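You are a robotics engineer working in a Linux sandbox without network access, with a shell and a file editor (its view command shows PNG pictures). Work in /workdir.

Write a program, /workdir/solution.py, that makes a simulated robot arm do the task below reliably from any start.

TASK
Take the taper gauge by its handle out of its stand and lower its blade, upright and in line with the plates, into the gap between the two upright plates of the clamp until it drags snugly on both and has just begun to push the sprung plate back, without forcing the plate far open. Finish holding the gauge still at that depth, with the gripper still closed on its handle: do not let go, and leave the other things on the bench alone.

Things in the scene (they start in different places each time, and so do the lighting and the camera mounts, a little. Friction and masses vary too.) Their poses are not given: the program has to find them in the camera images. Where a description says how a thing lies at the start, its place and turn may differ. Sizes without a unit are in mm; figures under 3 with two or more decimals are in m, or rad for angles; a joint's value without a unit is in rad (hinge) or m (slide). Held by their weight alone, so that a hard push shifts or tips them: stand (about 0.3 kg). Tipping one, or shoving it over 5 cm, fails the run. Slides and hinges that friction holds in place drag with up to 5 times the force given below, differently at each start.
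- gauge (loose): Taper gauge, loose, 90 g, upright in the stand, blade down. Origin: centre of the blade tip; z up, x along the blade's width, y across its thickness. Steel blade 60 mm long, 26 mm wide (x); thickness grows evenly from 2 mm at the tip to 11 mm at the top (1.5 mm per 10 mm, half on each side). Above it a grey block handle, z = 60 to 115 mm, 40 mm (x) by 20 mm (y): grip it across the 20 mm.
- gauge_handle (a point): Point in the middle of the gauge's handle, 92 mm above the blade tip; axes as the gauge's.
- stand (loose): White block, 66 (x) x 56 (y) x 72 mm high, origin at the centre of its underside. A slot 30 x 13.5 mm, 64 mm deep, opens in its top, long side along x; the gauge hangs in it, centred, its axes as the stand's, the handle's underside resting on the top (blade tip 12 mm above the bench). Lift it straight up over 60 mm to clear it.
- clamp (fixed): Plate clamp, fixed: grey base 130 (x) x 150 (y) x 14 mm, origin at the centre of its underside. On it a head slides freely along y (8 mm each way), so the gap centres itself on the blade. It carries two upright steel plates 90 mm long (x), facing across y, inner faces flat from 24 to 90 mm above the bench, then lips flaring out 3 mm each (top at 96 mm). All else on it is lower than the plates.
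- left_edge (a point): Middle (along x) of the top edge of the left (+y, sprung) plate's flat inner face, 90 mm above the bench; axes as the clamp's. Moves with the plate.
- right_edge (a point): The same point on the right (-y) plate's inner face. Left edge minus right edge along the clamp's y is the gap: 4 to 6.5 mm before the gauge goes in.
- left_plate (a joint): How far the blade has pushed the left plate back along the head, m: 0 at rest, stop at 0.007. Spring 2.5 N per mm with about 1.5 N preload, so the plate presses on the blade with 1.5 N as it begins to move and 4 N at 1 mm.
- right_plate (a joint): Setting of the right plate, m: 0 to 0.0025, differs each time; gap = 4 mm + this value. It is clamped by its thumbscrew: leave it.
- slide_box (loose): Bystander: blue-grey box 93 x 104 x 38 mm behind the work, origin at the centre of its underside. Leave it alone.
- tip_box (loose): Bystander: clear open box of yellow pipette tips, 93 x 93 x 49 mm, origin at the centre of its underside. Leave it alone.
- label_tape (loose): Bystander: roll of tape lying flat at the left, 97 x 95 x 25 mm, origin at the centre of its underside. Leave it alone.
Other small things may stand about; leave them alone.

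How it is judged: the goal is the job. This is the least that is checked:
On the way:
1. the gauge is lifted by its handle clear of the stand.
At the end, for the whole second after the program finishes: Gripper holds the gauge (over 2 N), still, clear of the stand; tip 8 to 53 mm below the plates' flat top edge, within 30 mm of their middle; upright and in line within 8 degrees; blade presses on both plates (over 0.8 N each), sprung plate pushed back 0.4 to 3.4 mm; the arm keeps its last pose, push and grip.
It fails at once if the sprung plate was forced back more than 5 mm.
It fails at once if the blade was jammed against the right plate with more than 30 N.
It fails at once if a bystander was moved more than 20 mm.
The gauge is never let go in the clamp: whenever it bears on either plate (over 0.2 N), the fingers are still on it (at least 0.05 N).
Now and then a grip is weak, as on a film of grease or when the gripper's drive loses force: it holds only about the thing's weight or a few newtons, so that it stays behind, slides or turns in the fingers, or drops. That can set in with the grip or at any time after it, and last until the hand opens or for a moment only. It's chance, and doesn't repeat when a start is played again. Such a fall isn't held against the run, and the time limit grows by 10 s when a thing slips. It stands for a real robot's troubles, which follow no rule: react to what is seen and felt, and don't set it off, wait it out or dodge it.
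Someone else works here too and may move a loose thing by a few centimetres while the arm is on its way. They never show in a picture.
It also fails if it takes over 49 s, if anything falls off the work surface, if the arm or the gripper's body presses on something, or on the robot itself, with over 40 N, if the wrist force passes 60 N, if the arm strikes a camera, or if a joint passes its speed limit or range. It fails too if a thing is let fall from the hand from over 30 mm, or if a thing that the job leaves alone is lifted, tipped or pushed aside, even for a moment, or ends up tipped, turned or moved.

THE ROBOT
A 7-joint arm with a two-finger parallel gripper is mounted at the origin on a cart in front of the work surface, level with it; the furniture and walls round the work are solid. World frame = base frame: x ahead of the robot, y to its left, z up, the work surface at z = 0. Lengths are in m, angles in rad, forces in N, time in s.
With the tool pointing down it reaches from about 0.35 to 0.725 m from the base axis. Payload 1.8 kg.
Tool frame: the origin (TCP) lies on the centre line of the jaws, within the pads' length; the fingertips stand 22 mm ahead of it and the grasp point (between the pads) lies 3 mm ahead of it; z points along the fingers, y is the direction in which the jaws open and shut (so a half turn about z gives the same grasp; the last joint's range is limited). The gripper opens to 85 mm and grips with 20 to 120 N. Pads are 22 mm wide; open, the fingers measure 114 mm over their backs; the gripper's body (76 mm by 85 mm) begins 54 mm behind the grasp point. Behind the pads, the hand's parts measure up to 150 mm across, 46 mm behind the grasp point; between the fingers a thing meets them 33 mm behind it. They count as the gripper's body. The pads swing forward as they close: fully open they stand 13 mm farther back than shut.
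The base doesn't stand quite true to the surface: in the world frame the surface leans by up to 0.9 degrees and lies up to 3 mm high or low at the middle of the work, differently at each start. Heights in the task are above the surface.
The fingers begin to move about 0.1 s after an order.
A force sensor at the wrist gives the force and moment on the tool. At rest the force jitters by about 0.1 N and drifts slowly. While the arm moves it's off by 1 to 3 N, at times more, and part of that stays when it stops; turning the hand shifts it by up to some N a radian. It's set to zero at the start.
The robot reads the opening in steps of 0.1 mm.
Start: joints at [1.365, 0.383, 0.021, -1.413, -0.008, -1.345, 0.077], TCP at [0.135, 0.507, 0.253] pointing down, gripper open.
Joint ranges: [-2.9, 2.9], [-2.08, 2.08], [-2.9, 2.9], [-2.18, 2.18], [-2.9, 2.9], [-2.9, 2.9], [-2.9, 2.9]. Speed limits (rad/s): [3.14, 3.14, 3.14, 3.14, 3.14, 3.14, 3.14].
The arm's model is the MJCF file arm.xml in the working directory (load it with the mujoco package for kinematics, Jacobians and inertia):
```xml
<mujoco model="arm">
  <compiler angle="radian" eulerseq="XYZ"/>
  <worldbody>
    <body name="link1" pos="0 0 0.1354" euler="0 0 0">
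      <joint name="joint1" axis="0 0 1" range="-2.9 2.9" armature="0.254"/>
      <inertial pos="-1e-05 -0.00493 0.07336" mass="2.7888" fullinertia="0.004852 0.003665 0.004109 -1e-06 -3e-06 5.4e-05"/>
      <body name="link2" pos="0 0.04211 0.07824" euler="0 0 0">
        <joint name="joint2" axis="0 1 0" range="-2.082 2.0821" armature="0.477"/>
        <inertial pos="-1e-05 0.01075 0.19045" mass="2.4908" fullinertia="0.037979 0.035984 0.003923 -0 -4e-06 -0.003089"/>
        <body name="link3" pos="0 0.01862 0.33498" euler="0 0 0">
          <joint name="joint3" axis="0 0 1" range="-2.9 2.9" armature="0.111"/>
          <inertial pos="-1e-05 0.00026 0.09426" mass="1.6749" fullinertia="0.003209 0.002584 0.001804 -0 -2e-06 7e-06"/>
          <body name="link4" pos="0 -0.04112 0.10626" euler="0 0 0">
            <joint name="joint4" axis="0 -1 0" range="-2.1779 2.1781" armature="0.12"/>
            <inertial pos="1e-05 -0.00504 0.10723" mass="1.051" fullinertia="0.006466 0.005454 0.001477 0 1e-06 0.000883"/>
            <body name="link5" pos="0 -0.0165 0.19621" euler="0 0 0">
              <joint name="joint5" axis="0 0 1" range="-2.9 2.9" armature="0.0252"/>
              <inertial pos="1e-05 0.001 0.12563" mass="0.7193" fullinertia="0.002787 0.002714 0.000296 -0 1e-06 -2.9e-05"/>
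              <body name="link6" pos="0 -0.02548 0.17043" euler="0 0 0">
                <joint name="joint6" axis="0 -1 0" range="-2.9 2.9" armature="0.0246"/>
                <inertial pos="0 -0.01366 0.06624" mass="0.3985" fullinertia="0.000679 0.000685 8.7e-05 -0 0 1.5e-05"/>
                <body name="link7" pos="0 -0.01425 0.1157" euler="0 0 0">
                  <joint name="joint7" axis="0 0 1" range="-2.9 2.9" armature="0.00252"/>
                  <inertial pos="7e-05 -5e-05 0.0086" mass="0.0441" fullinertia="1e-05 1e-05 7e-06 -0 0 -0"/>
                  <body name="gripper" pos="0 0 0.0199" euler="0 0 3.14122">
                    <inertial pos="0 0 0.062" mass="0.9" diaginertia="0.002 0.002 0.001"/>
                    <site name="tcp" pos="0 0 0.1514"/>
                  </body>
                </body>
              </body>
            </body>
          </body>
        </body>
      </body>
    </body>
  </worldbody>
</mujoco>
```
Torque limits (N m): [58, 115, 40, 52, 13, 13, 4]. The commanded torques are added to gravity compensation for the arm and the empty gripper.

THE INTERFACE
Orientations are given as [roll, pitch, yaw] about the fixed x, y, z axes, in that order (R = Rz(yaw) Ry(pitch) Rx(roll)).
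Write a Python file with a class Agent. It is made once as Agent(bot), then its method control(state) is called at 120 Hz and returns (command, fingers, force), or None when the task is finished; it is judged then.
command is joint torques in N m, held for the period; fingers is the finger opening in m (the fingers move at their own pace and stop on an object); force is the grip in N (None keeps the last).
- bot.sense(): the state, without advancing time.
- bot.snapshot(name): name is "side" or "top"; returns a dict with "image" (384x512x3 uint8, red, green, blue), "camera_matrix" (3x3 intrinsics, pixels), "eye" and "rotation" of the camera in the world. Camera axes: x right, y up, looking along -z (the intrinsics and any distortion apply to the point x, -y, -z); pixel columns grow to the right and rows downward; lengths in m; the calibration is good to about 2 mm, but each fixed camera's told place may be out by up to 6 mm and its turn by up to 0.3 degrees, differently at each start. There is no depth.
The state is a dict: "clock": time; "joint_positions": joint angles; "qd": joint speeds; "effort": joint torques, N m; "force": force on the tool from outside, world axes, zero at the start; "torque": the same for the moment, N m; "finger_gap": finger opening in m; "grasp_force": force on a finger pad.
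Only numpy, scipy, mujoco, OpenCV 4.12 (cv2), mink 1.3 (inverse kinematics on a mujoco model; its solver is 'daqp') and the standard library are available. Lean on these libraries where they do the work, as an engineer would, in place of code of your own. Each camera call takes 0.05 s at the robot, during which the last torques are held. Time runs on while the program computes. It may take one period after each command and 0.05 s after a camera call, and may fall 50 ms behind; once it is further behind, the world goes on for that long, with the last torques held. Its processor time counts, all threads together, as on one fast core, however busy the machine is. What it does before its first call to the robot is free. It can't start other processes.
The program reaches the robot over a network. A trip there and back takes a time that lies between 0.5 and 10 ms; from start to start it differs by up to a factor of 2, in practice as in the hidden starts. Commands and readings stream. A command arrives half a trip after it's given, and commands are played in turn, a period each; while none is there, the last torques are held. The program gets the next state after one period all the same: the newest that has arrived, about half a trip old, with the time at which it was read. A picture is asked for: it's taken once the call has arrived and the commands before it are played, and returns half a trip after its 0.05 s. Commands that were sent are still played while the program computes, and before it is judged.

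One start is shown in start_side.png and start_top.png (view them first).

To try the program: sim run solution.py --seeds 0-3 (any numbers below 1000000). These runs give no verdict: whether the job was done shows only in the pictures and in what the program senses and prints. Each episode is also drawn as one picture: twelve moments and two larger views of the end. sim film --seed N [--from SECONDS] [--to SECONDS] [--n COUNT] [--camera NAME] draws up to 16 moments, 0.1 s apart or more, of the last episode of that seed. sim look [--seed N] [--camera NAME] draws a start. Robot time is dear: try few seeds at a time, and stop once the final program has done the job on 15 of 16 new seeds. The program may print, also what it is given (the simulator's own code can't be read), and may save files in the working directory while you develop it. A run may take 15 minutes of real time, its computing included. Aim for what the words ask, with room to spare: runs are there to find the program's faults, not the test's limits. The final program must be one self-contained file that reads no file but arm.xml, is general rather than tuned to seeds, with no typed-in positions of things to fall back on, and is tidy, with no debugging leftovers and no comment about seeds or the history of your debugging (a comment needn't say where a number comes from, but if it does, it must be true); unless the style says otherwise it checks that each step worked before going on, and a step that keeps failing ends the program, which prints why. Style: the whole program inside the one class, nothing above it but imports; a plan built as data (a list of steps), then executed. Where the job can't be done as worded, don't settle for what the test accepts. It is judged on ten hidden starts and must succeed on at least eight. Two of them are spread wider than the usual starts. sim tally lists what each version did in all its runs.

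View /workdir/start_side.png

View /workdir/start_top.png

```bash
cd /workdir; ls -la; sim --help; sim run --help; sim look --help; sim film --help; nproc; python -V
```

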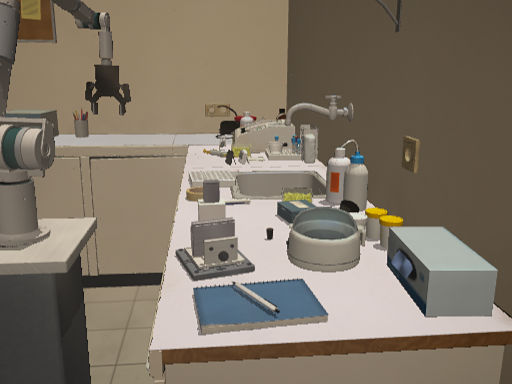

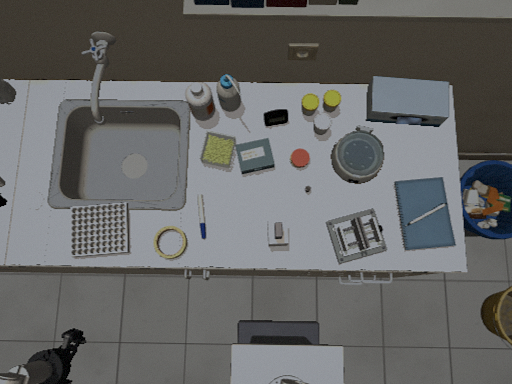

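```text
total 540
drwxr-xr-x  3 agent agent   4096 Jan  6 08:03 .
drwxr-xr-x 23 root  root    4096 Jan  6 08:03 ..
-rw-r--r--  1 agent agent   2390 Jan  1  1970 arm.xml
drwxr-xr-x  2 agent agent   4096 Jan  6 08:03 pics
-rw-r--r--  1 agent agent 232621 Jan  1  1970 start_side.png
-rw-r--r--  1 agent agent 300317 Jan  1  1970 start_top.png
usage: sim [-h] {run,look,film,tally} ...

positional arguments:
  {run,look,film,tally}

options:
  -h, --help            show this help message and exit
usage: sim run [-h] [--seeds SEEDS] [--film] program

positional arguments:
  program

options:
  -h, --help     show this help message and exit
  --seeds SEEDS
  --film
usage: sim look [-h] [--seed SEED] [--camera CAMERA]

options:
  -h, --help       show this help message and exit
  --seed SEED
  --camera CAMERA
usage: sim film [-h] [--seed SEED] [--from START] [--to STOP] [--n N]
                [--camera CAMERA]

options:
  -h, --help       show this help message and exit
  --seed SEED
  --from START
  --to STOP
  --n N
  --camera CAMERA
4
Python 3.13.15
```

```bash
cd /workdir; mkdir -p data; cat > grab.py <<'E'
import numpy as np, pickle, time, os
class Agent:
    def __init__(s, bot):
        d={n:bot.snapshot(n) for n in ('top','side')}
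        d['top2']=bot.snapshot('top'); d['side2']=bot.snapshot('side')
        d['s']=bot.sense()
        n=len(os.listdir('data'))
        pickle.dump(d,open(f'data/{n}.pkl','wb'))
        for k in ('top','side'): print({a:np.round(b,4).tolist() for a,b in d[k].items() if a!='image'})
        print(d['s'])
    def control(s,st): return None
E
time sim run grab.py --seeds 0-7; ls data pics; sim tally
```

```text
seed 0: ran (1.51 s)
  peaks (forces smoothed over 0.04 s; joint_speed as a share of its limit): {'wrist_N': 2.46, 'joint_speed': 0.15}
  printed:
    {'camera_matrix': [[459.0893, 0.0, 260.9391], [0.0, 459.0893, 187.6727], [0.0, 0.0, 1.0]], 'eye': [0.3173, 0.0721, 1.3769], 'rotation': [0.2105, 0.0073, -1.5751]}
    {'camera_matrix': [[498.6747, 0.0, 262.6212], [0.0, 498.6747, 190.0722], [0.0, 0.0, 1.0]], 'eye': [0.4349, -1.2129, 0.3874], 'rotation': [1.3453, 0.0238, -0.1151]}
    {'clock': 0.2083, 'joint_positions': array([ 1.36460751,  0.38899427,  0.02577598, -1.41737069,  0.00593937,
           -1.34285919,  0.07377251]), 'qd': array([ 1.21422971e-04,  1.60275683e-04, -3.33072241e-04, -4.97296040e-05,
           -6.95222158e-05, -6.29454478e-05,  5.72539747e-05]), 'effort': array([-7.24373179e-02, -1.76981362e+01, -7.75305517e-01,  7.94221838e+00,
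           -3.91163874e-01, -1.03980717e-03,  5.11438047e-02]), 'force': array([-2.01144136,  0.39476217, -1.23753922]), 'torque': array([0.00962007, 0.14140221, 0.00048906]), 'grasp_force': 0.0, 'finger_gap': 0.08538699999999999}
seed 1: ran (1.5 s)
  peaks (forces smoothed over 0.04 s; joint_speed as a share of its limit): {'wrist_N': 1.87, 'joint_speed': 0.12}
  printed:
    {'camera_matrix': [[459.0893, 0.0, 260.9391], [0.0, 459.0893, 187.6727], [0.0, 0.0, 1.0]], 'eye': [0.3337, 0.074, 1.3726], 'rotation': [0.174, -0.0043, -1.5897]}
    {'camera_matrix': [[498.6747, 0.0, 262.6212], [0.0, 498.6747, 190.0722], [0.0, 0.0, 1.0]], 'eye': [0.4576, -1.2043, 0.421], 'rotation': [1.301, 0.0234, -0.101]}
    {'clock': 0.2, 'joint_positions': array([ 1.36445877,  0.38867545,  0.02577642, -1.41722271,  0.00466268,
           -1.34329416,  0.08160414]), 'qd': array([-0.00018688,  0.00041115, -0.00045441,  0.00043079,  0.00050555,
            0.0002142 ,  0.00027211]), 'effort': array([-1.89647733e-01, -1.74111449e+01, -8.95101620e-01,  7.94410098e+00,
           -4.75275921e-01,  1.59313169e-02,  6.00859990e-02]), 'force': array([ 0.46876923, -0.24091021, -0.34224727]), 'torque': array([-0.02118579, -0.03072563, -0.00283811]), 'grasp_force': 0.0, 'finger_gap': 0.08538699999999999}
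seed 2: ran (1.5 s)
  peaks (forces smoothed over 0.04 s; joint_speed as a share of its limit): {'wrist_N': 2.3, 'joint_speed': 0.15}
  printed:
    {'camera_matrix': [[459.0893, 0.0, 260.9391], [0.0, 459.0893, 187.6727], [0.0, 0.0, 1.0]], 'eye': [0.2993, 0.0508, 1.397], 'rotation': [0.2078, 0.0183, -1.5953]}
    {'camera_matrix': [[498.6747, 0.0, 262.6212], [0.0, 498.6747, 190.0722], [0.0, 0.0, 1.0]], 'eye': [0.4564, -1.2139, 0.3994], 'rotation': [1.3473, 0.0153, -0.106]}
    {'clock': 0.2, 'joint_positions': array([ 1.36462762,  0.38909001,  0.02578157, -1.41734174,  0.00712335,
           -1.34282754,  0.07513512]), 'qd': array([-4.28105988e-04, -5.98215790e-05, -5.45172214e-04, -6.00907311e-04,
           -1.80148388e-04,  5.24115535e-04, -1.49077255e-04]), 'effort': array([-1.60081778e-02, -1.77539470e+01, -7.25721249e-01,  7.99802757e+00,
           -4.96611607e-01,  9.90555197e-02, -1.92071183e-02]), 'force': array([-2.25023718,  0.21151208, -1.43460967]), 'torque': array([ 0.02063812,  0.1671469 , -0.01122655]), 'grasp_force': 0.0, 'finger_gap': 0.08538699999999999}
seed 3: ran (1.51 s)
  peaks (forces smoothed over 0.04 s; joint_speed as a share of its limit): {'wrist_N': 1.66, 'joint_speed': 0.13}
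  printed:
    {'camera_matrix': [[459.0893, 0.0, 260.9391], [0.0, 459.0893, 187.6727], [0.0, 0.0, 1.0]], 'eye': [0.2975, 0.059, 1.3869], 'rotation': [0.208, 0.0097, -1.583]}
    {'camera_matrix': [[498.6747, 0.0, 262.6212], [0.0, 498.6747, 190.0722], [0.0, 0.0, 1.0]], 'eye': [0.4284, -1.2139, 0.4002], 'rotation': [1.3215, -0.0422, -0.1118]}
    {'clock': 0.2083, 'joint_positions': array([ 1.36440254,  0.38879489,  0.02556769, -1.41715507,  0.00279622,
           -1.34234503,  0.07881254]), 'qd': array([ 7.07535875e-04, -6.48122211e-05,  2.28735218e-05,  1.18741059e-04,
            3.01453893e-04,  3.15318595e-04,  2.73655457e-04]), 'effort': array([ 1.96423742e-01, -1.77207943e+01, -6.35041667e-01,  7.91320524e+00,
           -3.84685331e-01, -3.56919918e-04,  3.01820128e-02]), 'force': array([-0.85658081,  0.04434308, -0.06299501]), 'torque': array([-0.00401183,  0.0553026 ,  0.00097166]), 'grasp_force': 0.0, 'finger_gap': 0.08538699999999999}
seed 4: ran (1.51 s)
  peaks (forces smoothed over 0.04 s; joint_speed as a share of its limit): {'wrist_N': 2.59, 'joint_speed': 0.12}
  printed:
    {'camera_matrix': [[459.0893, 0.0, 260.9391], [0.0, 459.0893, 187.6727], [0.0, 0.0, 1.0]], 'eye': [0.331, 0.0747, 1.3714], 'rotation': [0.2039, 0.0028, -1.6431]}
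    {'camera_matrix': [[498.6747, 0.0, 262.6212], [0.0, 498.6747, 190.0722], [0.0, 0.0, 1.0]], 'eye': [0.4451, -1.2023, 0.4266], 'rotation': [1.3214, -0.013, -0.1115]}
    {'clock': 0.2083, 'joint_positions': array([ 1.36659222,  0.38898226,  0.02577414, -1.41736477,  0.00521693,
           -1.34330939,  0.07611364]), 'qd': array([ 3.08417311e-04,  7.00839788e-04, -3.51393054e-04,  2.55155842e-04,
            3.33567842e-04, -3.24538381e-04, -2.78943058e-05]), 'effort': array([ -0.16308037, -17.48904873,  -0.92173367,   8.03580513,
            -0.5629617 ,  -0.09359432,  -0.04332701]), 'force': array([-1.62330092,  0.20348507, -1.05251096]), 'torque': array([ 0.02092958,  0.11796264, -0.00112151]), 'grasp_force': 0.0, 'finger_gap': 0.08538699999999999}
seed 5: ran (1.51 s)
  peaks (forces smoothed over 0.04 s; joint_speed as a share of its limit): {'wrist_N': 2.45, 'joint_speed': 0.15}
  printed:
    {'camera_matrix': [[459.0893, 0.0, 260.9391], [0.0, 459.0893, 187.6727], [0.0, 0.0, 1.0]], 'eye': [0.2937, 0.0533, 1.3953], 'rotation': [0.217, 0.0164, -1.6073]}
    {'camera_matrix': [[498.6747, 0.0, 262.6212], [0.0, 498.6747, 190.0722], [0.0, 0.0, 1.0]], 'eye': [0.4634, -1.22, 0.387], 'rotation': [1.3452, 0.0213, -0.0872]}
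    {'clock': 0.2083, 'joint_positions': array([ 1.36512326,  0.38902993,  0.02578373, -1.41734802,  0.00572047,
           -1.34204617,  0.07362057]), 'qd': array([ 0.00047293, -0.00021101, -0.00042692, -0.00029725, -0.00014093,
            0.00018797,  0.00018971]), 'effort': array([ 4.25820771e-03, -1.77453644e+01, -7.60105660e-01,  7.88452470e+00,
           -5.58616955e-01, -1.42145604e-01, -3.45818966e-02]), 'force': array([-1.5400652 , -0.26635226, -1.00771563]), 'torque': array([0.01126503, 0.13814358, 0.00366865]), 'grasp_force': 0.0, 'finger_gap': 0.08538699999999999}
seed 6: ran (1.51 s)
  peaks (forces smoothed over 0.04 s; joint_speed as a share of its limit): {'wrist_N': 2.53, 'joint_speed': 0.14}
  printed:
    {'camera_matrix': [[459.0893, 0.0, 260.9391], [0.0, 459.0893, 187.6727], [0.0, 0.0, 1.0]], 'eye': [0.3161, 0.0489, 1.4023], 'rotation': [0.191, -0.0036, -1.5124]}
    {'camera_matrix': [[498.6747, 0.0, 262.6212], [0.0, 498.6747, 190.0722], [0.0, 0.0, 1.0]], 'eye': [0.4421, -1.2158, 0.4201], 'rotation': [1.3199, 0.0049, -0.1084]}
    {'clock': 0.2083, 'joint_positions': array([ 1.36623951,  0.38875136,  0.02579604, -1.41725645,  0.00571602,
           -1.34415408,  0.07881541]), 'qd': array([ 6.52706345e-05,  2.80943025e-04,  6.25233968e-05,  1.80943575e-04,
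            1.81722995e-04, -3.54785757e-04, -9.73236544e-05]), 'effort': array([-2.36390292e-01, -1.76435927e+01, -5.80797254e-01,  8.09469921e+00,
           -4.90172165e-01, -1.14750216e-01,  8.04082717e-03]), 'force': array([-1.12087924, -0.26364716, -0.98912468]), 'torque': array([-0.01477517,  0.0812531 , -0.01189729]), 'grasp_force': 0.0, 'finger_gap': 0.08538699999999999}
seed 7: ran (1.51 s)
  peaks (forces smoothed over 0.04 s; joint_speed as a share of its limit): {'wrist_N': 1.82, 'joint_speed': 0.12}
  printed:
    {'camera_matrix': [[459.0893, 0.0, 260.9391], [0.0, 459.0893, 187.6727], [0.0, 0.0, 1.0]], 'eye': [0.3084, 0.0652, 1.3659], 'rotation': [0.2017, -0.0123, -1.5864]}
    {'camera_matrix': [[498.6747, 0.0, 262.6212], [0.0, 498.6747, 190.0722], [0.0, 0.0, 1.0]], 'eye': [0.4339, -1.2333, 0.3741], 'rotation': [1.3592, -0.0265, -0.1005]}
    {'clock': 0.2083, 'joint_positions': array([ 1.36333567,  0.38914123,  0.02571163, -1.41737275,  0.00487833,
           -1.34237272,  0.07641331]), 'qd': array([-8.12362144e-05,  3.85180138e-04, -2.96181166e-05, -4.00447370e-04,
           -1.35429093e-04, -5.32378759e-04,  4.05546621e-05]), 'effort': array([-2.05085169e-05, -1.78721013e+01, -6.81052302e-01,  7.92912455e+00,
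           -4.05030555e-01, -4.40983229e-02, -1.02329937e-01]), 'force': array([-1.24277518,  0.14364491, -1.34737816]), 'torque': array([ 0.01662669,  0.09259493, -0.00251269]), 'grasp_force': 0.0, 'finger_gap': 0.08538699999999999}
8 run
data:
0.pkl
1.pkl
2.pkl
3.pkl
4.pkl
5.pkl
6.pkl
7.pkl

pics:
version 1, grab.py: 8 runs, on seeds 0-7; peak wrist force 3 N, highest fall 0 mm, largest shift of a thing to be left alone 0 mm
The program as it stands hasn't run.

real	0m14.873s
user	0m0.018s
sys	0m0.007s
```

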